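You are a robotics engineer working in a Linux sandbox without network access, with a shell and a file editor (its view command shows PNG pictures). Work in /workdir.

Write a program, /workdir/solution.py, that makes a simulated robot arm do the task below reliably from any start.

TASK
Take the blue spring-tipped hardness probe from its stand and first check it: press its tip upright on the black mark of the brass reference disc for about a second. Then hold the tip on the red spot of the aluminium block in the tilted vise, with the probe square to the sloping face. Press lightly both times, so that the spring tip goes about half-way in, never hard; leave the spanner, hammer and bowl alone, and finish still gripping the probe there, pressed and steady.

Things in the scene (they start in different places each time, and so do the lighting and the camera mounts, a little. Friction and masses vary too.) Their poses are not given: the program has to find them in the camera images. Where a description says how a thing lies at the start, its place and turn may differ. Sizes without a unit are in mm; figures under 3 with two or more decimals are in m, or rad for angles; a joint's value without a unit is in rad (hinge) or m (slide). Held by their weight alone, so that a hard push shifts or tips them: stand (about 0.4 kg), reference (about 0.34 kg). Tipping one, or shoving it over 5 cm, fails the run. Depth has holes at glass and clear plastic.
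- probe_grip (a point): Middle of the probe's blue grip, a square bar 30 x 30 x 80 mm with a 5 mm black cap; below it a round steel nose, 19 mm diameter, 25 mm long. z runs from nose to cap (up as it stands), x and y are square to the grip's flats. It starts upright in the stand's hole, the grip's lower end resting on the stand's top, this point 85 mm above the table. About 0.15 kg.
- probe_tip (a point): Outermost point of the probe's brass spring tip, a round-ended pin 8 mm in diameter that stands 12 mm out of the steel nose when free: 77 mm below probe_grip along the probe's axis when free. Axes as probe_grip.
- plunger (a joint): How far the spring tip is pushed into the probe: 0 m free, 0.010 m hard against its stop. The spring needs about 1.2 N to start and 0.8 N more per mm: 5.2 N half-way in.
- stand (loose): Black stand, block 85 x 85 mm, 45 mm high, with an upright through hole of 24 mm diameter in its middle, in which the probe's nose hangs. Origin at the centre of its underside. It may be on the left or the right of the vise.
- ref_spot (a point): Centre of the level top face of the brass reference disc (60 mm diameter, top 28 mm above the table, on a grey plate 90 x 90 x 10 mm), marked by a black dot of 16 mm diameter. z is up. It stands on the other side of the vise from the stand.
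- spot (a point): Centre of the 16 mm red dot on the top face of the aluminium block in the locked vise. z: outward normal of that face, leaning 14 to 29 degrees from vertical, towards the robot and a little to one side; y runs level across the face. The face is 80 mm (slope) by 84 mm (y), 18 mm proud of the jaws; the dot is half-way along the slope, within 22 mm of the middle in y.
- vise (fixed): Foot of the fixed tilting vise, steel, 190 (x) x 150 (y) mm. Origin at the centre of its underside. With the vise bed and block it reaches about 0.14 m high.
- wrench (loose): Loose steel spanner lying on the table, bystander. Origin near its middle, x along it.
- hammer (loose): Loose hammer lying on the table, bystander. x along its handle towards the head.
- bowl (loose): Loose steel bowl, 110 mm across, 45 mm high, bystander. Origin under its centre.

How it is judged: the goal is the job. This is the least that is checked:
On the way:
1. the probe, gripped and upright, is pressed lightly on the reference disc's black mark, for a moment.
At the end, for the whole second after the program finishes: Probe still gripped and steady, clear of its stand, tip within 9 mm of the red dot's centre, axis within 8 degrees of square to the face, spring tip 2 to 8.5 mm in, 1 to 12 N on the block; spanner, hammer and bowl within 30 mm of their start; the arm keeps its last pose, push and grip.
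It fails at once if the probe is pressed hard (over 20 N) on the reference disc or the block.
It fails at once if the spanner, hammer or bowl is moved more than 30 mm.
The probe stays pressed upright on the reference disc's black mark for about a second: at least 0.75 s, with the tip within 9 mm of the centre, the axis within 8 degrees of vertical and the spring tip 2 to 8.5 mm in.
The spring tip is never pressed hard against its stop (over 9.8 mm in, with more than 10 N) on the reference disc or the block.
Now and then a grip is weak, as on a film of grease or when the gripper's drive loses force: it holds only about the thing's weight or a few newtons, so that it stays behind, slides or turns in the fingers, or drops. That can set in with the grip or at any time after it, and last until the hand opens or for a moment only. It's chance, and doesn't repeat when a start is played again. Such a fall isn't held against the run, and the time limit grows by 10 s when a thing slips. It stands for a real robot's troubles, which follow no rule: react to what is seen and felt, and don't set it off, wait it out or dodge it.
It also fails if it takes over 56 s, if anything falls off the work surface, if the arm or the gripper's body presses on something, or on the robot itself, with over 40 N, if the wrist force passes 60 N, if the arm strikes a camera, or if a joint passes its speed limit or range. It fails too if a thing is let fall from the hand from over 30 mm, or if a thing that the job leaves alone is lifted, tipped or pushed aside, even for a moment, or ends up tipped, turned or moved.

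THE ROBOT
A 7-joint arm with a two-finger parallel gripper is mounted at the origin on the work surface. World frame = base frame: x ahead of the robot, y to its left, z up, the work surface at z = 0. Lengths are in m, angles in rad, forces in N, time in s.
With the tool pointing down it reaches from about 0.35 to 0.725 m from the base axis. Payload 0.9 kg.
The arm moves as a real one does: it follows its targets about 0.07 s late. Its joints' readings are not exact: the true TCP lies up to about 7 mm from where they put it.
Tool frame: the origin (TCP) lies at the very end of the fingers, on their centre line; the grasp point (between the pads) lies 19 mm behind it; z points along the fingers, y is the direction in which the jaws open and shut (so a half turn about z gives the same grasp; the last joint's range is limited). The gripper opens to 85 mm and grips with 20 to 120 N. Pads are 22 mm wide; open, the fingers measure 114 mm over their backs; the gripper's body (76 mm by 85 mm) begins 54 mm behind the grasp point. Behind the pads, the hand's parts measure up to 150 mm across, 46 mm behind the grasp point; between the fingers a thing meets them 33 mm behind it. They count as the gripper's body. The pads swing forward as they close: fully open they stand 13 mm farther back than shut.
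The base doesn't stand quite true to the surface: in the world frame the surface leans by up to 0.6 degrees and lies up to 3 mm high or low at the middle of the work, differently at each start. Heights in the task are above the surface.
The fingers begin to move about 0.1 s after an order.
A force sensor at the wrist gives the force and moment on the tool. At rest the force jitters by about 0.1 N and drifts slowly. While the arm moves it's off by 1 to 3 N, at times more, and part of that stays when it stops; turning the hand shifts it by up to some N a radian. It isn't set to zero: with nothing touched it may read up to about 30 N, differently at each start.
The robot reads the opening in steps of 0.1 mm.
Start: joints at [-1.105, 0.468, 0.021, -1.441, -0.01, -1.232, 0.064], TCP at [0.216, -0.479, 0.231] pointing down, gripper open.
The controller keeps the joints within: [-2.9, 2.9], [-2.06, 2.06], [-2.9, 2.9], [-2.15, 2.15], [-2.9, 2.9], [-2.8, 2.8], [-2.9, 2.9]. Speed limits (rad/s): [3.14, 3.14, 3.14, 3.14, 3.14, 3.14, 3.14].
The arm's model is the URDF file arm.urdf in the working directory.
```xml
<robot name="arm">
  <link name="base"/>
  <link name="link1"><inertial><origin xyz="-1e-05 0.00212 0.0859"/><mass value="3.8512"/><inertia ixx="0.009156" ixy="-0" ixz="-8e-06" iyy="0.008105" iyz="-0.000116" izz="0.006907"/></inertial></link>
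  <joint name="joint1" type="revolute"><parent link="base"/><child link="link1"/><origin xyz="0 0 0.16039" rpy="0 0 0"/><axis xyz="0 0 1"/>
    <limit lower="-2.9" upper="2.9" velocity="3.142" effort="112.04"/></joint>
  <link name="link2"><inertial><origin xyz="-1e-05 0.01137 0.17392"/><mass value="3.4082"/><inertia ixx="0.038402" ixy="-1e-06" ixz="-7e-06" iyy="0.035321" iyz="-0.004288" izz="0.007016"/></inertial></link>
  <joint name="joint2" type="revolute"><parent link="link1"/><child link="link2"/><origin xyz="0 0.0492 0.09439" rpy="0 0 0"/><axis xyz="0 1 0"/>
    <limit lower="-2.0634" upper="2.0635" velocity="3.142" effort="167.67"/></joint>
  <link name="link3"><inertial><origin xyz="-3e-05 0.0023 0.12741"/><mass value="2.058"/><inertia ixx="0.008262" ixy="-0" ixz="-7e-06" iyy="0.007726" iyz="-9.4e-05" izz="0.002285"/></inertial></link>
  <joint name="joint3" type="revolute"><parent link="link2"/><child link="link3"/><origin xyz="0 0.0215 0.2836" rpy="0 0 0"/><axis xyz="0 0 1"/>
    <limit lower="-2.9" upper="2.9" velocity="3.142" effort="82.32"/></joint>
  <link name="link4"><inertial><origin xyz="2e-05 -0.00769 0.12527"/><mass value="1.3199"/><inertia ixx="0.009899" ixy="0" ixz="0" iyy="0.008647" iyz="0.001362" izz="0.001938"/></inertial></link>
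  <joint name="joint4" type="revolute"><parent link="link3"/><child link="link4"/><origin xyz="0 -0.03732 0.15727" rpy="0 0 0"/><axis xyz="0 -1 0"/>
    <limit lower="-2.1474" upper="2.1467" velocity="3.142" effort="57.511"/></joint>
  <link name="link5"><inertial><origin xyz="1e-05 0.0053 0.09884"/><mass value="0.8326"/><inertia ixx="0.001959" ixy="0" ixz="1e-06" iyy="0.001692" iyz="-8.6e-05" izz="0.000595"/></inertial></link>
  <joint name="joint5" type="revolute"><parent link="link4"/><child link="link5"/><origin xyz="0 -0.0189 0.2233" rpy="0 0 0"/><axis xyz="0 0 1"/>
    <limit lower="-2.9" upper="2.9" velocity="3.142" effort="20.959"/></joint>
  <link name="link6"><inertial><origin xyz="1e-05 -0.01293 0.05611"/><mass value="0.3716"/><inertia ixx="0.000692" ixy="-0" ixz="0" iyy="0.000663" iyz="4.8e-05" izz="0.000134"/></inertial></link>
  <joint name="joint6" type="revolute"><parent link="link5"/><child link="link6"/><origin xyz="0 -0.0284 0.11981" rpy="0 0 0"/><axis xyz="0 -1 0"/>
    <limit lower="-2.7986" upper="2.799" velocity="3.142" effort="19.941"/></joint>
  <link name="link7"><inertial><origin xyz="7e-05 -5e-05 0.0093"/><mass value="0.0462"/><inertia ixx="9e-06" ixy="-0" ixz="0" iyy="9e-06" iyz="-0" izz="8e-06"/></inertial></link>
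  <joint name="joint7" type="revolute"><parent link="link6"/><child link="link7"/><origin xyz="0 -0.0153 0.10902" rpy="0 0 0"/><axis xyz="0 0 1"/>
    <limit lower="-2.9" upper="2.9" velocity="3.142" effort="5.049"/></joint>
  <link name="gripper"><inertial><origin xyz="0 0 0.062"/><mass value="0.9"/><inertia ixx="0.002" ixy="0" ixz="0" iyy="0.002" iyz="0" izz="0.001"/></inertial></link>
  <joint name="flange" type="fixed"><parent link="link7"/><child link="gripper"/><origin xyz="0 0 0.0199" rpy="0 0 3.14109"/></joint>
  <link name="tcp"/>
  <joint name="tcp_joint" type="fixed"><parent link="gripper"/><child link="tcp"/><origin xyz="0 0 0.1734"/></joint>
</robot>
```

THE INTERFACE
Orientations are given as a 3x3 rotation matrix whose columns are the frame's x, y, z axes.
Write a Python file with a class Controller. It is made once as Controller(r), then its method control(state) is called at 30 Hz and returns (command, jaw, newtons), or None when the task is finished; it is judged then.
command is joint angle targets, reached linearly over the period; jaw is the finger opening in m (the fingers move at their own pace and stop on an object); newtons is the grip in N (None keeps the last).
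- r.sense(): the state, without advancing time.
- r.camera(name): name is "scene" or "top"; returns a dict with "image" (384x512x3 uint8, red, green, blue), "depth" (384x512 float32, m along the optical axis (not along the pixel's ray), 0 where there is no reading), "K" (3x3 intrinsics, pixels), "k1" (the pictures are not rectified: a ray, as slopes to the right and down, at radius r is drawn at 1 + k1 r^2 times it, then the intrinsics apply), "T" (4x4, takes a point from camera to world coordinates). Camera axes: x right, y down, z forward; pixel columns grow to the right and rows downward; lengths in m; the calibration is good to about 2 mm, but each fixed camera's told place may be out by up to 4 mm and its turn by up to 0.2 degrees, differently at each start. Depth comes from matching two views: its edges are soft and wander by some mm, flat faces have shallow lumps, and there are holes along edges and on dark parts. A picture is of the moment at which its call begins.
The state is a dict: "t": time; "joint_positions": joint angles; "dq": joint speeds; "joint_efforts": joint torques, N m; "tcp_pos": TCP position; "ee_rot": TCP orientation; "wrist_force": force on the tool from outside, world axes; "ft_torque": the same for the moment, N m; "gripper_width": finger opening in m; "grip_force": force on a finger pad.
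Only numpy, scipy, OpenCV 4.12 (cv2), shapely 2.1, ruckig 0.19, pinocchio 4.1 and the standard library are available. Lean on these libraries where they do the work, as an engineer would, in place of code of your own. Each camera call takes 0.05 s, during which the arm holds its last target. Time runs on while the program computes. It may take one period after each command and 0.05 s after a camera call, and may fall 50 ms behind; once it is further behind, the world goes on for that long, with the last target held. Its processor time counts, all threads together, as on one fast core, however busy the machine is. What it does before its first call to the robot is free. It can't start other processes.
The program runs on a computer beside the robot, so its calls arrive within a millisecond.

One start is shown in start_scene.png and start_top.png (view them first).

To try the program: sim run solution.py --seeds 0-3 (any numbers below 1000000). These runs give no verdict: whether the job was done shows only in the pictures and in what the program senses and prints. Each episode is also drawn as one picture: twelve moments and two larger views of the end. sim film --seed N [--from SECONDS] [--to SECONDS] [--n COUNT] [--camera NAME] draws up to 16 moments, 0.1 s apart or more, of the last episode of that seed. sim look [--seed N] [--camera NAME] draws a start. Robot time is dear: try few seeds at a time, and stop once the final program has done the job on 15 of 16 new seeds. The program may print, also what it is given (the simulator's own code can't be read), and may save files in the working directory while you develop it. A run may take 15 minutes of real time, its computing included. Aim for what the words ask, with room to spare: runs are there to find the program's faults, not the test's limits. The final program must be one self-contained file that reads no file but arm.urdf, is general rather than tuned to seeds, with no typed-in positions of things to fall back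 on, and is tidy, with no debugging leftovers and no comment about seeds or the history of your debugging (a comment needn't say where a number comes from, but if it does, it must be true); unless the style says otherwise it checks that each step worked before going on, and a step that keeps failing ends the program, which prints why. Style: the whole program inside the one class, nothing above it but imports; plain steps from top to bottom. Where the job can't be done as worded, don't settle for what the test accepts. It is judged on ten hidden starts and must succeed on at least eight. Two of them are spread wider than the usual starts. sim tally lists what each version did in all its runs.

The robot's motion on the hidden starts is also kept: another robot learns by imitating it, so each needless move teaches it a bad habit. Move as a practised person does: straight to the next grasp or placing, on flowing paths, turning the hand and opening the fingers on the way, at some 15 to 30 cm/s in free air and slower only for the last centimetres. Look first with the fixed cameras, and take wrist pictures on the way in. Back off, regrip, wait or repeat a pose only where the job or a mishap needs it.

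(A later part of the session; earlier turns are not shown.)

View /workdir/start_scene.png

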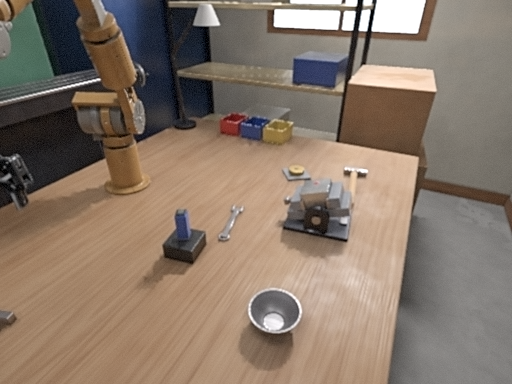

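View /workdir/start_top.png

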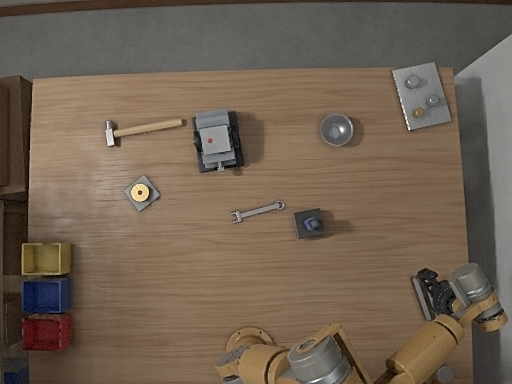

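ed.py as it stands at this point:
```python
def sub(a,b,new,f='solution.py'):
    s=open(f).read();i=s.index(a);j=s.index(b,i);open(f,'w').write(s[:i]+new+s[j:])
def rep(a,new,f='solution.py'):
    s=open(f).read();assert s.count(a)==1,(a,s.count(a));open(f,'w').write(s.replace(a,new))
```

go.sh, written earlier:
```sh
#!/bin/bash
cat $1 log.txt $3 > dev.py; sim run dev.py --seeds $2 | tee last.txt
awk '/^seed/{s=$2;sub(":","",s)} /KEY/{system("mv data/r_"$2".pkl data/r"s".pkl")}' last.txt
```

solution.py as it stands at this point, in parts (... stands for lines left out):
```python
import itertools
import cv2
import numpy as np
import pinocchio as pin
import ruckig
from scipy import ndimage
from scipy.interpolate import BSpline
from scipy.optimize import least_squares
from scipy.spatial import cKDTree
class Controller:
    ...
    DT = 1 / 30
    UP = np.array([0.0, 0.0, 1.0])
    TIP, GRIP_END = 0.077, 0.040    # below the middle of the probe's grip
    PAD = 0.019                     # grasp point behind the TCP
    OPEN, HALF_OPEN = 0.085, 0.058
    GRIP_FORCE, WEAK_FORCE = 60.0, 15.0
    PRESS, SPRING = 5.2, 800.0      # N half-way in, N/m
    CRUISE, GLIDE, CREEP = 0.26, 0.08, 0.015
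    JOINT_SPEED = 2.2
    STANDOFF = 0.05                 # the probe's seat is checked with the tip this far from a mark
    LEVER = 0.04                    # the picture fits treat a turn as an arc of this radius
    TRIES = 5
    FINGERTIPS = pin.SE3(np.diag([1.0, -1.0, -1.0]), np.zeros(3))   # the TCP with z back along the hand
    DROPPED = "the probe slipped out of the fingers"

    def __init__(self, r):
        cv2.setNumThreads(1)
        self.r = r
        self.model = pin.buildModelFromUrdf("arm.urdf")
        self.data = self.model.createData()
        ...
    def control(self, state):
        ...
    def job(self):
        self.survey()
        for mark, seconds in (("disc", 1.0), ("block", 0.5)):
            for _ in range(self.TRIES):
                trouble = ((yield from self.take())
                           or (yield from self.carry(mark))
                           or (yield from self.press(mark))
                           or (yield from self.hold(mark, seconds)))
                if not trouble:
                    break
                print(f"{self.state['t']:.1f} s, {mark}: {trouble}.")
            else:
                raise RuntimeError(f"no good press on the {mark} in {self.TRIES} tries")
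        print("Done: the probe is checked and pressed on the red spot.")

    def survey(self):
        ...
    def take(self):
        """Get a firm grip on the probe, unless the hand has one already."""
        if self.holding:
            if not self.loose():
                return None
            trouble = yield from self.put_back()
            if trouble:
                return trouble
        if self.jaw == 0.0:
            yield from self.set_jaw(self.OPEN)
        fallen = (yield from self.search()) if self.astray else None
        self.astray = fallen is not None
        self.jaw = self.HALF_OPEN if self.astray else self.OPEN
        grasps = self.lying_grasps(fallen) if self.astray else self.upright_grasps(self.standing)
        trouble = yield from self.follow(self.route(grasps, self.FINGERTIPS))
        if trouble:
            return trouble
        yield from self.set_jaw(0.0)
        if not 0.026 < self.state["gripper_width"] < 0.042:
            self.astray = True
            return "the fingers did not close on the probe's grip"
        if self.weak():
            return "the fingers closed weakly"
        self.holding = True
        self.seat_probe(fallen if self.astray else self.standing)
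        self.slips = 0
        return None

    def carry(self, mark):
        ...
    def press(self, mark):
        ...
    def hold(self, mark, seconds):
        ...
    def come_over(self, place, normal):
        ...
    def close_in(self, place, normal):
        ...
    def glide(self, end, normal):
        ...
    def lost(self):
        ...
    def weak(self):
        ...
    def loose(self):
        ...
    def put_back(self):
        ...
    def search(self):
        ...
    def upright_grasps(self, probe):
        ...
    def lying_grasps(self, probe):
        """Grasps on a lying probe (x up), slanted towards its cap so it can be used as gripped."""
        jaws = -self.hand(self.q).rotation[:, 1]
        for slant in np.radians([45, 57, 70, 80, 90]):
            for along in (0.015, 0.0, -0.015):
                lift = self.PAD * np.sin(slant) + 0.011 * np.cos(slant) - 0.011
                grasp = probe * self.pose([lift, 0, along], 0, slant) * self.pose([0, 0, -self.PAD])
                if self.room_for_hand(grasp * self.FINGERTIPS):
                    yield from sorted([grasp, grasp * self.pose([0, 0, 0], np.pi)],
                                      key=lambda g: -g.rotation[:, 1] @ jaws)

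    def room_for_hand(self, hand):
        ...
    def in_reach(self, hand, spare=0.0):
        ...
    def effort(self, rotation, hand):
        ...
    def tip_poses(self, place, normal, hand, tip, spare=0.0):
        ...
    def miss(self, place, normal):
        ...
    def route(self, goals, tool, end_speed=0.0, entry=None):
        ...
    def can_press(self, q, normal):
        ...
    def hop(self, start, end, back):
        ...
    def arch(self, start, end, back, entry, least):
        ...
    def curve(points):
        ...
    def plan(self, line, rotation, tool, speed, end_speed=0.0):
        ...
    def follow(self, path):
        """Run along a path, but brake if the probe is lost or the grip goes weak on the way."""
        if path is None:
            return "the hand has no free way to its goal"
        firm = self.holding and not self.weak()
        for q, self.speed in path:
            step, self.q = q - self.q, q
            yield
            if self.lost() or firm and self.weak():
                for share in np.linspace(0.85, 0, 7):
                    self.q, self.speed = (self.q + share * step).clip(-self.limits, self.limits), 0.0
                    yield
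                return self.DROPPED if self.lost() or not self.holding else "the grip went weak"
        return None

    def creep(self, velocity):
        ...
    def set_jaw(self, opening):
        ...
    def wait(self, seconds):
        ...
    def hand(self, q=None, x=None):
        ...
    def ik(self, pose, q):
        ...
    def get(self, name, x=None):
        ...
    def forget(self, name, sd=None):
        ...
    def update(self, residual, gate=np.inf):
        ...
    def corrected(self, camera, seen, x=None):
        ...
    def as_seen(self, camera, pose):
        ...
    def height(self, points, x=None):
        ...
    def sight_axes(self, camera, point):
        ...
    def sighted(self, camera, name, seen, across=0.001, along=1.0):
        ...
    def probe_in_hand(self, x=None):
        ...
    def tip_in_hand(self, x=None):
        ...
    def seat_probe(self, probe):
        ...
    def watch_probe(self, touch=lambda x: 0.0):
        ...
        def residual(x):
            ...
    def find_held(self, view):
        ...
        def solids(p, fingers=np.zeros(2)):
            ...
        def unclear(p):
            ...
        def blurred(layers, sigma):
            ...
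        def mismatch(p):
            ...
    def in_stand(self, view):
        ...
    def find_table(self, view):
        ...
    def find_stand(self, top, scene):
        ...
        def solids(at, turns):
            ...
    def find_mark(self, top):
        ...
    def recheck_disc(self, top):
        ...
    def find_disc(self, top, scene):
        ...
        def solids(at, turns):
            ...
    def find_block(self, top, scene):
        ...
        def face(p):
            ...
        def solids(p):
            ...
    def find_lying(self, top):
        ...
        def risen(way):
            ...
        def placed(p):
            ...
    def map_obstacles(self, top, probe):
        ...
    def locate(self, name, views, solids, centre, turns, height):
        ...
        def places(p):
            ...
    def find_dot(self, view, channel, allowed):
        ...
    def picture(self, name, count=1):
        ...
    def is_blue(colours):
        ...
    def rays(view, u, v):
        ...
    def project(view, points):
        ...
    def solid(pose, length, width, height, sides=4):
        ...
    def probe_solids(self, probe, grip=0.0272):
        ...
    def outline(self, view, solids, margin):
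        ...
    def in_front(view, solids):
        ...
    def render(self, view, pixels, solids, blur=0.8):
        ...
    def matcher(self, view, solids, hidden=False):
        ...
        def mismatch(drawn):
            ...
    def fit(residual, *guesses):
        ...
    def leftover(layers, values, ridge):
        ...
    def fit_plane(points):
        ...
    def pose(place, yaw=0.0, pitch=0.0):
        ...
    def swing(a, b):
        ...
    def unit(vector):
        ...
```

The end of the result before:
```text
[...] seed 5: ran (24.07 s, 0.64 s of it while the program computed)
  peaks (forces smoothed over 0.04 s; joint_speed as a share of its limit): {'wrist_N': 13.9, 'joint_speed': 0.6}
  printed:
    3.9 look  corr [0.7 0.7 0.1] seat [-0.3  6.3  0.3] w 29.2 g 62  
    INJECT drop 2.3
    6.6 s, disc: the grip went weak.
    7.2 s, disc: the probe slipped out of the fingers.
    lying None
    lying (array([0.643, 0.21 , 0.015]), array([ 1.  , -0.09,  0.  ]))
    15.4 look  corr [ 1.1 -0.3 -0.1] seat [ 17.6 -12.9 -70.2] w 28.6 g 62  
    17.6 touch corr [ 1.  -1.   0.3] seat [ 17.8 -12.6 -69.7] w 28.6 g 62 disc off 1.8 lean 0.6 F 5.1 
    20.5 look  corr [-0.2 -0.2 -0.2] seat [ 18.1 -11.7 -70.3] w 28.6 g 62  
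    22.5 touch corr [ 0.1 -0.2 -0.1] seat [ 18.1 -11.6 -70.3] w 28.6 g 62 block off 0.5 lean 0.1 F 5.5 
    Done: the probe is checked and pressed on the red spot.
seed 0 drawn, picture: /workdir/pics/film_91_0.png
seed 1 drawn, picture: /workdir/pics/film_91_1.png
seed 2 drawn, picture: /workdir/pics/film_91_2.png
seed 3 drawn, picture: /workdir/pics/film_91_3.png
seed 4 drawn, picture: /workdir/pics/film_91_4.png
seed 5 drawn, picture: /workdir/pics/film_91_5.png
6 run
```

```bash
cd /workdir; python - <<'E'
from ed import *
rep('''        if trouble:
            self.slips += 1     # a grip that keeps failing here is exchanged for a fresh one
        elif self.loose():''','''        if trouble == self.NO_WAY:
            self.slips += 1     # an awkward grip is exchanged like a slipping one
        if not trouble and self.loose():''')
rep('return "the hand has no free way to its goal"','return self.NO_WAY')
rep('    DROPPED = "','    NO_WAY = "the hand has no free way to its goal"\n    DROPPED = "')
rep('np.cos(slant) - 0.011','np.cos(slant) - 0.009     # fingers off the table')
rep('TRIES = 5','TRIES = 6')
rep('''        print("Done: the probe is checked and pressed on the red spot.")''','''        print("Done: the probe is checked and pressed on the red spot."
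              + ("" if self.in_sight else " The camera could not confirm the tip's place."))''')
rep("    def loose(s):","    def weak(s):\n        return super().weak() or bool(s.t0 and s.mode=='weak' and not s.done and s.state['t']>s.t0+s.when)\n    def loose(s):",'inj.txt')
E
cat tr.txt inj.txt > x.txt; echo "PLAN=dict(zip(KEYS,[0,('weak',1.3),('slide',1.5)]))" >> x.txt
./go.sh solution.py 1-2 x.txt | grep -v -e KEY -e drawn; awk 'length>120{print NR}' solution.py; sed -n '/-- the filter/,$p' solution.py
```

View /workdir/pics/film_91_4.png

```text
seed 1: ran (23.7 s, 0.38 s of it while the program computed)
  peaks (forces smoothed over 0.04 s; joint_speed as a share of its limit): {'wrist_N': 13.61, 'joint_speed': 0.32}
  printed:
    4.1 look  corr [-0.8  1.3  0.3] seat [-0.9  5.5 -0.1] w 30.2 g 58  
    INJECT weak 1.3
    5.7 s, disc: the grip went weak.
    7.1 look  corr [-1.1 -1.1 -0.4] seat [-1.2  5.7 -0.3] w 30.2 g 58  
    9.9 look  corr [0.1 0.5 0.1] seat [-1.3  5.8 -0.4] w 30.2 g 59  
    11.5 look  corr [0.8 0.8 0.1] seat [0.4 5.8 0.2] w 30.1 g 57  
    14.8 look  corr [-0.6  0.4  1.3] seat [-1.  6.  0.] w 30.1 g 58  
    16.9 touch corr [-0.1 -0.5  0.3] seat [-1.   6.3 -0.1] w 30.1 g 58 disc off 1.1 lean 0.1 F 5.6 
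    20.2 look  corr [-0.7 -1.1 -1. ] seat [-2.2  6.2 -0.2] w 30.1 g 58  
    22.1 touch corr [ 0.2 -0.4 -0.5] seat [-2.8  6.7 -0.3] w 30.1 g 58 block off 0.5 lean 0.1 F 5.2 
    Done: the probe is checked and pressed on the red spot.
seed 2: ran (25.93 s, 0.37 s of it while the program computed)
  peaks (forces smoothed over 0.04 s; joint_speed as a share of its limit): {'wrist_N': 10.79, 'joint_speed': 0.57}
  printed:
    3.5 look  corr [0.9 1.1 0.1] seat [-0.5  6.   0.6] w 29.2 g 61  
    INJECT slide 1.5
    5.3 s, disc: the probe slipped out of the fingers.
    lying None
    lying (array([0.477, 0.037, 0.015]), array([-0.21,  0.98,  0.  ]))
    14.0 look  corr [3.2 5.7 2.6] seat [ 0.   0.9 42.4] w 28.8 g 59  
    The probe has moved in the fingers.
    16.2 touch corr [ -2.5 -11.4   0.7] seat [-0.5  2.2 51.7] w 28.8 g 60 disc off 11.8 lean 9.2 F 5.4 
    16.2 s, disc: the tip is 12 mm off and leans 9 degrees.
    17.1 look  corr [1.7 4.6 1.1] seat [-0.2  1.7 47.9] w 28.8 g 59  
    19.3 touch corr [-0.8 -3.2 -0.3] seat [-0.7  2.2 50.2] w 28.8 g 60 disc off 3.4 lean 2.3 F 5.4 
    22.4 look  corr [1.3 2.9 0.5] seat [-0.6  2.8 49.2] w 28.8 g 59  
    24.4 touch corr [0.6 1.3 0.1] seat [-0.2  2.6 48.3] w 28.8 g 60 block off 2.4 lean 1.0 F 5.2 
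    Done: the probe is checked and pressed on the red spot.
2 run
    # ------------------------------------------------------------------ the filter

    def get(self, name, x=None):
        return (self.x if x is None else x)[self.part[name]]

    def forget(self, name, sd=None):
        part = self.part[name]
        self.cov[part, :] = self.cov[:, part] = 0.0
        self.cov[part, part] = np.diag(np.square(sd or self.prior[name]))

    def update(self, residual, gate=np.inf):
        """Kalman update on a residual of unit noise; refused if it is over `gate` sigmas off."""
        r = np.atleast_1d(residual(self.x))
        H = np.array([residual(x) - r for x in self.x + 1e-6 * np.eye(len(self.x))]).T / 1e-6
        inverse = np.linalg.inv(H @ self.cov @ H.T + np.eye(len(r)))
        if r @ inverse @ r > gate ** 2:
            return False
        gain = self.cov @ H.T @ inverse
        keep = np.eye(len(self.x)) - gain @ H
        self.x, self.cov = self.x - gain @ r, keep @ self.cov @ keep.T + gain @ gain.T
        return True

    def corrected(self, camera, seen, x=None):
        """Where points truly are that a camera reports at `seen`."""
        error, ray = self.get(camera, x), seen - self.eye[camera]
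        return seen + error[:3] + ray @ pin.skew(error[3:6]).T + error[6] * ray

    def as_seen(self, camera, pose):
        """Where a camera would report a true pose."""
        return pin.SE3(pose.rotation, 2 * pose.translation - self.corrected(camera, pose.translation))

    def height(self, points, x=None):
        """Height of true points above the table."""
        table = self.get("table", x)
        return points[..., 2] - (points[..., :2] - [0.55, 0.0]) @ table[:2] - table[2]

    def sight_axes(self, camera, point):
        """Rows: two directions across a camera's line of sight to a point, then the line itself."""
        return self.swing(-self.UP, point - self.eye[camera]).T

    def sighted(self, camera, name, seen, across=0.001, along=1.0):
        weigh = self.sight_axes(camera, seen) / np.c_[[across, across, along]]
        self.update(lambda x: weigh @ (self.corrected(camera, seen, x) - self.get(name, x)))

    # ------------------------------------------------------------------ the probe in the hand

    def probe_in_hand(self, x=None):
        side, ahead, turn = self.get("seat", x)
        return self.pose([side, 0, ahead], 0, np.pi + turn)

    def tip_in_hand(self, x=None):
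        return self.probe_in_hand(x) * self.pose([0, 0, -self.TIP])

    def seat_probe(self, probe):
        """Start the estimate of the probe's seat from where it was when the fingers shut."""
        seat = self.hand().inverse() * probe
        self.x[self.part["seat"]] = [*seat.translation[::2], np.arctan2(*-seat.rotation[::2, 2])]
        if self.astray:
            self.forget("seat", [0.004, 0.004, 0.06])
            return
        self.forget("seat", [0.02, 0.02, 0.012])
        self.update(lambda x: (self.hand(x=x).actInv(self.get("stand", x))[::2]
                               - self.get("seat", x)[:2]) / [0.001, 0.0005])
        self.watch_probe()
        self.standing = self.hand() * self.probe_in_hand()

    def watch_probe(self, touch=lambda x: 0.0):
        """Correct the estimate from a scene picture of the held probe.

        `touch` gives, for a filter state, the gap between the tip and a surface that it is on.
        """
        self.state = self.r.sense()
        found = self.find_held(self.picture("scene"))
        self.in_sight = found is not None
        if not self.in_sight:
            self.update(lambda x: touch(x) / 0.0008)
            return
        seen, turn = found
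        across = self.sight_axes("scene", seen)[:2]

        def residual(x):
            true = (self.hand(x=x) * self.probe_in_hand(x)).act(-self.GRIP_END * self.UP)
            return np.array([*across @ (true - self.corrected("scene", seen, x)) / 0.001,
                             (self.get("seat", x)[2] - turn) / 0.03, touch(x) / 0.0008])

        if not self.update(residual, gate=4.2):
            print("The probe has moved in the fingers.")
            self.slips += 1
            self.x[self.part["seat"]][2] = turn
            self.forget("seat")
            self.update(residual)

    def find_held(self, view):
        """Where the held grip's lower end is seen and how it is turned in the fingers, or None."""
        hand = self.as_seen("scene", self.hand())
        end = hand * self.probe_in_hand() * self.pose([0, 0, -self.GRIP_END])
        across = self.sight_axes("scene", end.translation)[:2]
        parts = self.probe_solids(self.pose([0, 0, self.GRIP_END]))[1:]
        side = np.sign(hand.actInv(self.eye["scene"])[1])
        near, far = (self.solid(hand * self.pose([0, s * 0.019, -0.03]), 0.022, 0.008, 0.056) for s in (side, -side))
        palm = self.outline(view, [self.solid(hand * self.pose([0, 0, -0.04]), 0.03, 0.08, 0.0),
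                                   self.solid(hand * self.pose([0, 0, -0.095]), 0.04, 0.125, 0.06)], 1)

        def solids(p, fingers=np.zeros(2)):
            rotation = end.rotation @ pin.rpy.rpyToMatrix(0.0, p[2] / self.LEVER, 0.0)
            probe = [part @ rotation.T + end.translation + p[:2] @ across for part in parts]
            return [near + fingers @ across, *probe, far + fingers @ across]

        def unclear(p):
            """Whether the grip's lower part is hidden, or has something blue behind it."""
            low, high = solids(p)[2]
            rim, part = self.outline(view, [low], 1), self.outline(view, [low, 0.65 * low + 0.35 * high], 2)
            return (not rim.any() or (palm | self.in_front(view, solids(p)))[rim].mean() > 0.5
                    or self.is_blue(self.backdrop[part]).mean() > 0.12)

        # Roughly by the blue patch alone, which finds a slipped probe too.
        v, u = np.nonzero(self.outline(view, [self.solid(hand, 0.13, 0.05, 0.17)], 0) & ~palm)
        v, u = np.array([v, u])[:, (self.backdrop[v, u] @ [-1, 0, 1] < 6) & ((u + v) % 2 == 0)]
        pixels, blue = np.float32([u, v]), view["image"][v, u] @ [-1, 0, 1]
        p = expected = np.zeros(3)
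        if np.count_nonzero(blue > 6) >= 10:
            blue = (1.5 * blue / np.sort(blue)[-10]).clip(0, 1)
            p = self.fit(lambda p: self.render(view, pixels, solids(p)[:3], 1.2)[0][2].sum(0) - blue, expected)
        if unclear(expected) or unclear(p):
            return None

        # Then finely against the backdrop, by brightness and by blueness, which the camera blurs.
        used = self.outline(view, solids(p)[2:4] + solids(expected)[2:4], 5)
        hidden = palm | self.in_front(view, solids(p))
        left, top, width, height = cv2.boundingRect(np.uint8(used))
        v, u = np.mgrid[top:top + height, left:left + width].reshape(2, -1)
        pixels, used = np.float32([u, v]), (used & ~hidden)[v, u]
        channels = np.array([[0.3, 0.59, 0.11], [-1, 0, 1]])
        (light, hue), (back_light, back_hue) = (channels @ im[v, u][used].T for im in (view["image"], self.backdrop))
        shade = max(15.0, np.percentile(hue, 98))

        def blurred(layers, sigma):
            stack = np.vstack(layers).T.reshape(height, width, -1)
            return cv2.GaussianBlur(stack, (0, 0), sigma).reshape(len(used), -1)[used].T

        def mismatch(p):
            shares, rest = self.render(view, pixels, solids(p, p[3:]), 0.6)
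            *grip, nose, back = blurred([shares[2], shares[3].sum(0), rest], 1.95)
            grip, back = shade * np.array(grip), back * back_hue
            by_hue = self.leftover([grip, grip.sum(0), 30 * nose, back], hue - grip.sum(0) - back, 3 * shade ** 2)
            rest = rest[used] * back_light
            by_light = self.leftover([100 * np.vstack(shares)[:, used], rest], light - rest, 1000)
            error = np.r_[by_hue, 0.4 * by_light]
            return np.r_[error / (1 + (error / 8) ** 2) ** 0.25, 4000 * p[3:]]

        p = self.fit(mismatch, np.r_[p, 0, 0], np.zeros(5))
        return end.translation + p[:2] @ across, self.get("seat")[2] + p[2] / self.LEVER

    def in_stand(self, view):
        """Whether something stands where the upper half of the grip belongs."""
        offset = self.corrected(view["name"], view["points"][view["reach"]]) - self.standing.translation
        return np.count_nonzero((np.hypot(*offset.T[:2]) < 0.025) & (abs(offset[:, 2] - 0.018) < 0.022)) > 20

    # ------------------------------------------------------------------ finding things

    def find_table(self, view):
        points = view["points"][view["reach"] & (abs(view["points"][..., 2]) < 0.03)][::5]
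        slope = self.fit_plane(points)
        view["height"] = view["points"][..., 2] - view["points"][..., :2] @ slope[:2] - slope[2]
        corners = np.array([[x, y, slope @ [x, y, 1]] for x in (0.35, 0.7) for y in (-0.35, 0.35)])
        self.update(lambda x: self.height(self.corrected(view["name"], corners, x), x) / 0.002)

    def find_stand(self, top, scene):
        """The probe is a small high patch with the stand's top all round it."""
        level = abs(top["height"] - 0.045) < 0.008
        high = top["reach"] & (abs(top["height"] - 0.125) < 0.015)
        labels, count = ndimage.label(ndimage.binary_dilation(high))
        best, most = None, 100
        for label in range(1, count + 1):
            patch = top["points"][high & (labels == label)]
            if 15 < len(patch) < 300:
                ring = top["points"][level][:, :2]
                ring = ring[np.linalg.norm(ring - patch.mean(0)[:2], axis=1) < 0.065]
                if len(ring) > most:
                    best, most = (patch.mean(0) - 0.04 * self.UP, ring), len(ring)
        if best is None:
            raise RuntimeError("the probe and its stand are not in view")
        centre, ring = best
        yaw = np.radians(cv2.minAreaRect(np.float32(ring))[2])

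        def solids(at, turns):
            return [*self.probe_solids(self.pose(at, turns[0]), grip=0.0255)[:3],
                    self.solid(self.pose(at - 0.0625 * self.UP, turns[1]), 0.083, 0.083, 0.045)]

        turns = self.locate("stand", [top, scene], solids, centre, [yaw, yaw], 0.085)
        self.standing = self.pose(self.get("stand"), turns[0])

    def find_mark(self, top):
        """The disc's black mark is the darkest dot well inside a brass patch that is 28 mm high."""
        level = top["reach"] & (abs(self.height(self.corrected("top", top["points"])) - 0.028) < 0.009)
        inside = ndimage.distance_transform_edt(ndimage.binary_closing(level, iterations=3)) > 6
        brass = cv2.GaussianBlur(top["image"][..., 0] - top["image"][..., 2], (0, 0), 3) > 20
        return self.find_dot(top, -top["image"][..., 0], inside & brass)

    def recheck_disc(self, top):
        """Follow the disc if the falling probe has knocked it aside."""
        seen = self.find_mark(top)
        if seen is not None:
            shift = (self.corrected("top", seen) - self.get("disc")) * [1, 1, 0]
            if 0.003 < np.linalg.norm(shift) < 0.05:
                self.x[self.part["disc"]] += shift

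    def find_disc(self, top, scene):
        centre = self.find_mark(top)
        if centre is None:
            raise RuntimeError("the reference disc is not in view")

        def solids(at, turns):
            return [self.solid(self.pose(at), 0.016, 0.016, 0.0, 8),
                    self.solid(self.pose(at - 0.009 * self.UP), 0.0595, 0.0595, 0.018, 12),
                    self.solid(self.pose(at - 0.023 * self.UP, turns[0]), 0.09, 0.09, 0.01)]

        disc = solids(centre, [0.0])[1:2]
        shows = self.in_front(scene, disc)[self.outline(scene, disc, 0)].mean() < 0.4
        self.locate("disc", [top, scene] if shows else [top], solids, centre, [0.0], 0.028)

    def find_block(self, top, scene):
        """The red spot is the reddest dot on top of the vise; the depth round it gives the slope."""
        high = ndimage.binary_closing(top["reach"] & (abs(top["height"] - 0.125) < 0.045), iterations=2)
        spot = self.find_dot(top, top["image"][..., 0] - top["image"][..., 1],
                             ndimage.distance_transform_edt(high) > 4)
        if spot is None:
            raise RuntimeError("the red spot is not in view")
        self.sighted("top", "block", spot, along=0.002)
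        slope = self.fit_plane(top["points"][np.linalg.norm(top["points"] - spot, axis=2) < 0.026])
        yaw, tilt = np.arctan2(slope[1], slope[0]), np.arctan(np.hypot(*slope[:2]))

        # The face's outline gives its level direction, and where its edges spoil the depth.
        def face(p):
            return self.pose(spot, yaw + p[1] / self.LEVER, -tilt) * self.pose([0, p[0], 0])

        def solids(p):
            return [self.solid(self.pose(spot, yaw, -tilt), 0.016, 0.016, 0.0, 8),
                    self.solid(face(p), 0.08, 0.084, 0.0),
                    self.solid(face(p) * self.pose([0, 0, -0.018]), 0.14, 0.095, 0.0)]

        mismatch = self.matcher(top, [self.solid(face([0, 0]), 0.08, 0.12, 0.0)])
        guesses = [np.array([side, 0.0]) for side in np.linspace(-0.022, 0.022, 9)]
        p = self.fit(lambda p: mismatch(solids(p)), *guesses)
        frame, tilts = face(p), []
        for view in (top, scene):
            points = self.corrected(view["name"], view["points"][view["reach"]])
            x, y, z = ((points - self.corrected("top", frame.translation)) @ frame.rotation).T
            on = (abs(x) < 0.03) & (abs(y) < 0.032) & (abs(z) < 0.012)
            if on.sum() > 40:
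                tilts.append(tilt + np.arctan(np.polyfit(x[on], z[on], 1)[0]))
        if not tilts or not 8 < np.degrees(np.mean(tilts)) < 38:
            raise RuntimeError("the block's face was not found round the red spot")
        self.normal["block"] = self.pose(spot, yaw + p[1] / self.LEVER, -np.mean(tilts)).rotation[:, 2].copy()

    def find_lying(self, top):
        """Pose (x up) of the probe where it has fallen, or None if it does not show in full."""
        points = self.corrected("top", top["points"])
        labels, _ = ndimage.label(self.is_blue(top["image"]) & top["reach"] & (points[..., 2] < 0.18))
        patch = labels == 1 + np.argmax(np.bincount(labels.ravel(), minlength=2)[1:])
        core = top["points"][ndimage.binary_erosion(ndimage.binary_closing(patch), iterations=2) & patch]
        if len(core) < 50:
            return None
        axis = np.linalg.svd(core - core.mean(0), full_matrices=False)[2][0]
        if not 0.065 < np.ptp(top["points"][patch] @ axis) < 0.1:
            return None
        centre = core.mean(0) - 0.015 * self.UP
        lift = self.height(self.corrected("top", centre)) - 0.015
        if lift < 0.003:
            centre[2], axis[2] = centre[2] - lift, 0.0

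        def risen(way):
            """How much nearer the camera it has become just beyond one end of the grip."""
            beyond = centre + 0.01 * self.UP + np.outer(np.linspace(0.052, 0.068, 7), way)
            u, v = np.int32(self.project(top, beyond).round()).T
            return np.median(self.first_depth[v, u] - top["depth"][v, u])

        cap = min(axis, -axis, key=risen)       # the nose sticks out at the other end

        def placed(p):
            return self.pose(centre + [p[0], p[1], 0], np.arctan2(-cap[1], -cap[0]) + p[2] / self.LEVER,
                             -np.arccos(cap[2]))

        around = [self.solid(placed(np.zeros(3)), 0.03, 0.04, 0.15)]
        if np.any(points[self.outline(top, around, 1), 2] > 0.18):
            return None
        mismatch = self.matcher(top, around)
        probe = placed(self.fit(lambda p: mismatch(self.probe_solids(placed(p))[1:]), np.zeros(3)))
        return pin.SE3(probe.rotation, self.corrected("top", probe.translation))

    def map_obstacles(self, top, probe):
        """Points on everything that stands on the table, but for the probe."""
        points = self.corrected("top", top["points"][::2, ::2].reshape(-1, 3))
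        x, y, z = ((points - probe.translation) @ probe.rotation).T
        own = (np.hypot(x, y) < 0.03) & (abs(z + 0.015) < 0.07)
        self.obstacles = points[(abs(self.height(points) - 0.09) < 0.08) & (points[:, 0] > 0.15) & ~own]
        self.obstacle_tree = cKDTree(self.obstacles[:, :2])

    def locate(self, name, views, solids, centre, turns, height):
        """Fit a thing of known height in the views and tell the filter; returns its parts' turns."""
        self.x[self.part[name]] = centre
        self.update(lambda x: (self.height(self.get(name, x), x) - height) / 0.0003)
        self.sighted("top", name, centre, across=0.01)
        starts = [self.as_seen(view["name"], self.pose(self.get(name))).translation.copy() for view in views]
        axes = [self.sight_axes(view["name"], centre)[:2] for view in views]
        n = len(turns)

        def places(p):
            return [at + shift @ across for at, shift, across in zip(starts, p[n:].reshape(-1, 2), axes)]

        p = np.r_[np.multiply(turns, self.LEVER), np.zeros(2 * len(views))]
        for _ in range(2):
            matchers = [self.matcher(view, solids(at, p[:n] / self.LEVER)) for view, at in zip(views, places(p))]
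            guesses = [p + np.eye(len(p))[0] * self.LEVER * turn for turn in np.radians(np.arange(0, 90, 15))]
            p = self.fit(lambda p: np.concatenate([
                weight * mismatch(solids(at, p[:n] / self.LEVER))
                for weight, mismatch, at in zip((0.6, 1.0), matchers, places(p))]), *guesses)
        for view, at in zip(views, places(p)):
            self.sighted(view["name"], name, at)
        return p[:n] / self.LEVER

    def find_dot(self, view, channel, allowed):
        """Place of the strongest dot-sized peak of a channel among the allowed pixels, or None."""
        peaks = cv2.GaussianBlur(channel, (0, 0), 1.5) - cv2.GaussianBlur(channel, (0, 0), 3)
        v, u = np.unravel_index(np.argmax(peaks * allowed), allowed.shape)
        if not allowed[v, u] or peaks[v, u] < 4:
            return None
        around = np.s_[v - 4:v + 5, u - 4:u + 5]
        weight = channel[around] - np.percentile(channel[around], 30)
        dv, du = ndimage.center_of_mass((weight - 0.25 * weight.max()).clip(0))
        depth = view["depth"][around]
        return self.eye[view["name"]] + self.rays(view, u - 4 + du, v - 4 + dv) * np.median(depth[depth > 0])

    # ------------------------------------------------------------------ pictures

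    def picture(self, name, count=1):
        """The mean of some pictures, with its points and a mask for those near the arm's reach."""
        shots = [self.r.camera(name) for _ in range(count)]
        depths = np.array([shot["depth"] for shot in shots])
        image = np.mean([shot["image"] for shot in shots], axis=0, dtype=np.float32)
        view = dict(shots[0], name=name, image=image, depth=depths.sum(0) / (depths > 0).sum(0).clip(1))
        if name not in self.eye:
            self.eye[name] = view["T"][:3, 3]
            self.pixel_rays[name] = self.rays(view, *np.indices(depths[0].shape)[::-1])
        depth = np.where(view["depth"] > 0, view["depth"], np.nan)
        view["points"] = self.eye[name] + self.pixel_rays[name] * depth[..., None]
        x, y = view["points"][..., 0], view["points"][..., 1]
        view["reach"] = (x > 0.2) & (abs(y) < 0.58) & (x * x + y * y < 0.85 ** 2)
        return view

    @staticmethod
    def is_blue(colours):
        return colours[..., 2] > 1.15 * np.maximum(colours[..., 0], colours[..., 1]) + 4

    @staticmethod
    def rays(view, u, v):
        pixels = np.stack([u, v], -1).astype(float)
        slopes = cv2.undistortPoints(pixels.reshape(-1, 1, 2), view["K"], np.array([view["k1"], 0, 0, 0]))
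        return slopes.reshape(pixels.shape) @ view["T"][:3, :2].T + view["T"][:3, 2]

    @staticmethod
    def project(view, points):
        local = (points - view["T"][:3, 3]) @ view["T"][:3, :3]
        slopes = local[..., :2] / local[..., 2:]
        drawn = slopes * (1 + view["k1"] * (slopes ** 2).sum(-1, keepdims=True))
        return drawn @ view["K"][:2, :2].T + view["K"][:2, 2]

    @staticmethod
    def solid(pose, length, width, height, sides=4):
        """Corners of a prism about a pose, as its lower and upper ring."""
        angles = (np.arange(sides) + 0.5) * 2 * np.pi / sides
        rings = np.zeros((2, sides, 3))
        rings[..., 0], rings[..., 1] = np.cos(angles) * length, np.sin(angles) * width
        rings /= 2 * np.cos(np.pi / sides)
        rings[0, :, 2], rings[1, :, 2] = -height / 2, height / 2
        return rings @ pose.rotation.T + pose.translation

    def probe_solids(self, probe, grip=0.0272):
        """The window in the cap, the cap, the grip and the nose, less their rounded edges."""
        parts = (0.0465, 0.0145, 0.0, 4), (0.042, 0.0232, 0.008, 4), (0.0025, grip, 0.071, 4), (-0.049, 0.017, 0.032, 6)
        return [self.solid(probe * self.pose([0, 0, z]), size, size, height, sides) for z, size, height, sides in parts]

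    def outline(self, view, solids, margin):
        corners = self.project(view, np.vstack([solid.reshape(-1, 3) for solid in solids]))
        hull = cv2.convexHull(np.int32(corners.round()))
        mask = cv2.fillConvexPoly(np.zeros(view["depth"].shape, np.uint8), hull, 1)
        return cv2.polylines(mask, [hull], True, 1, max(1, 2 * margin)) > 0

    @staticmethod
    def in_front(view, solids):
        """Pixels where something else hides the solids."""
        nearest = min(((solid - view["T"][:3, 3]) @ view["T"][:3, 2]).min() for solid in solids)
        return cv2.dilate(np.uint8((view["depth"] > 0) & (view["depth"] < nearest - 0.05)), np.ones((5, 5))) > 0

    def render(self, view, pixels, solids, blur=0.8):
        """Share of each pixel taken by each face of the solids (front one first), and the rest."""
        rest, shares = np.ones(pixels.shape[1], np.float32), []
        for solid in solids:
            low, high = self.project(view, solid)
            after = (np.arange(len(low)) + 1) % len(low)
            faces = []
            for corners in (np.stack([low, low[after], high[after], high], 1), np.stack([high, low[::-1]])):
                half = corners.shape[1] // 2
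                edges = corners - corners[:, np.arange(2 * half) - 1]
                facing = edges[:, 0, 0] * edges[:, 1, 1] - edges[:, 0, 1] * edges[:, 1, 0] < -1e-9
                corners, edges = corners[facing], edges[facing]
                inward = edges[..., ::-1] * [1, -1] / np.linalg.norm(edges, axis=2, keepdims=True)
                soft = 0.5 * np.tanh((np.float32(inward) @ pixels
                                      - np.float32((inward * corners).sum(2, keepdims=True))) / blur)
                faces.append((soft[:, :half] + soft[:, half:]).clip(0).prod(1))
            shares.append(np.vstack(faces) * rest)
            rest = (rest - shares[-1].sum(0)).clip(0)
        return shares, rest

    def matcher(self, view, solids, hidden=False):
        """A function that gives how the picture near these solids differs from a drawing of solids.

        The drawing takes the colours that suit best: one for each solid, a little different
        from face to face, on a smooth background.
        """
        v, u = np.nonzero(self.outline(view, solids, 5) & ~(self.in_front(view, solids) | hidden))
        if len(u) < 30:
            return lambda drawn: np.zeros(1)
        pixels = np.float32([u, v])
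        colours = 16 * np.sqrt(cv2.GaussianBlur(view["image"], (0, 0), 0.6)[v, u])
        colours = 2 * colours - colours.mean(1, keepdims=True)      # hue counts more than shade
        colours -= colours.mean(0)
        grid = 3 * (pixels - pixels.min(1, keepdims=True)) / np.ptp(pixels, axis=1, keepdims=True).clip(1)
        tents = (1 - abs(grid[:, None] - np.float32([[0], [1], [2], [3]]))).clip(0)
        background = (tents[0][:, None] * tents[1]).reshape(16, -1)

        def mismatch(drawn):
            shares, rest = self.render(view, pixels, drawn)
            layers = [background * rest, *[share.sum(0) for share in shares], 0.14 * np.vstack(shares)]
            error = self.leftover(layers, colours, 0.02)
            return (error / (1 + (error ** 2).sum(1, keepdims=True) / 25 ** 2) ** 0.25).ravel()

        return mismatch

    # ------------------------------------------------------------------ geometry

    @staticmethod
    def fit(residual, *guesses):
        """Least squares over lengths, from the best guess, probing in steps of 0.1 mm."""
        start = min(guesses, key=lambda p: np.sum(residual(p) ** 2))
        result = least_squares(lambda y: residual(start + (y - 1) * 0.01), np.ones(len(start)),
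                               diff_step=0.01, xtol=0.003, ftol=1e-4, max_nfev=10)
        return start + (result.x - 1) * 0.01

    @staticmethod
    def leftover(layers, values, ridge):
        """What the best mix of the layers leaves unexplained in the values."""
        basis = np.vstack(layers).astype(float)
        return values - basis.T @ np.linalg.solve(basis @ basis.T + np.eye(len(basis)) * ridge, basis @ values)

    @staticmethod
    def fit_plane(points):
        """(a, b, c) of z = a x + b y + c, leaving out points that lie off it."""
        basis, keep = np.c_[points[:, :2], np.ones(len(points))], slice(None)
        for tolerance in (0.012, 0.006, 0.006):
            slope = np.linalg.lstsq(basis[keep], points[keep, 2], rcond=None)[0]
            keep = abs(basis @ slope - points[:, 2]) < tolerance
        return slope

    @staticmethod
    def pose(place, yaw=0.0, pitch=0.0):
        return pin.SE3(pin.rpy.rpyToMatrix(0.0, float(pitch), float(yaw)), np.array(place, float))

    @staticmethod
    def swing(a, b):
        """The smallest rotation that takes direction a to direction b."""
        return pin.Quaternion.FromTwoVectors(np.array(a), np.array(b)).matrix()

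    @staticmethod
    def unit(vector):
        return vector / np.linalg.norm(vector)
```

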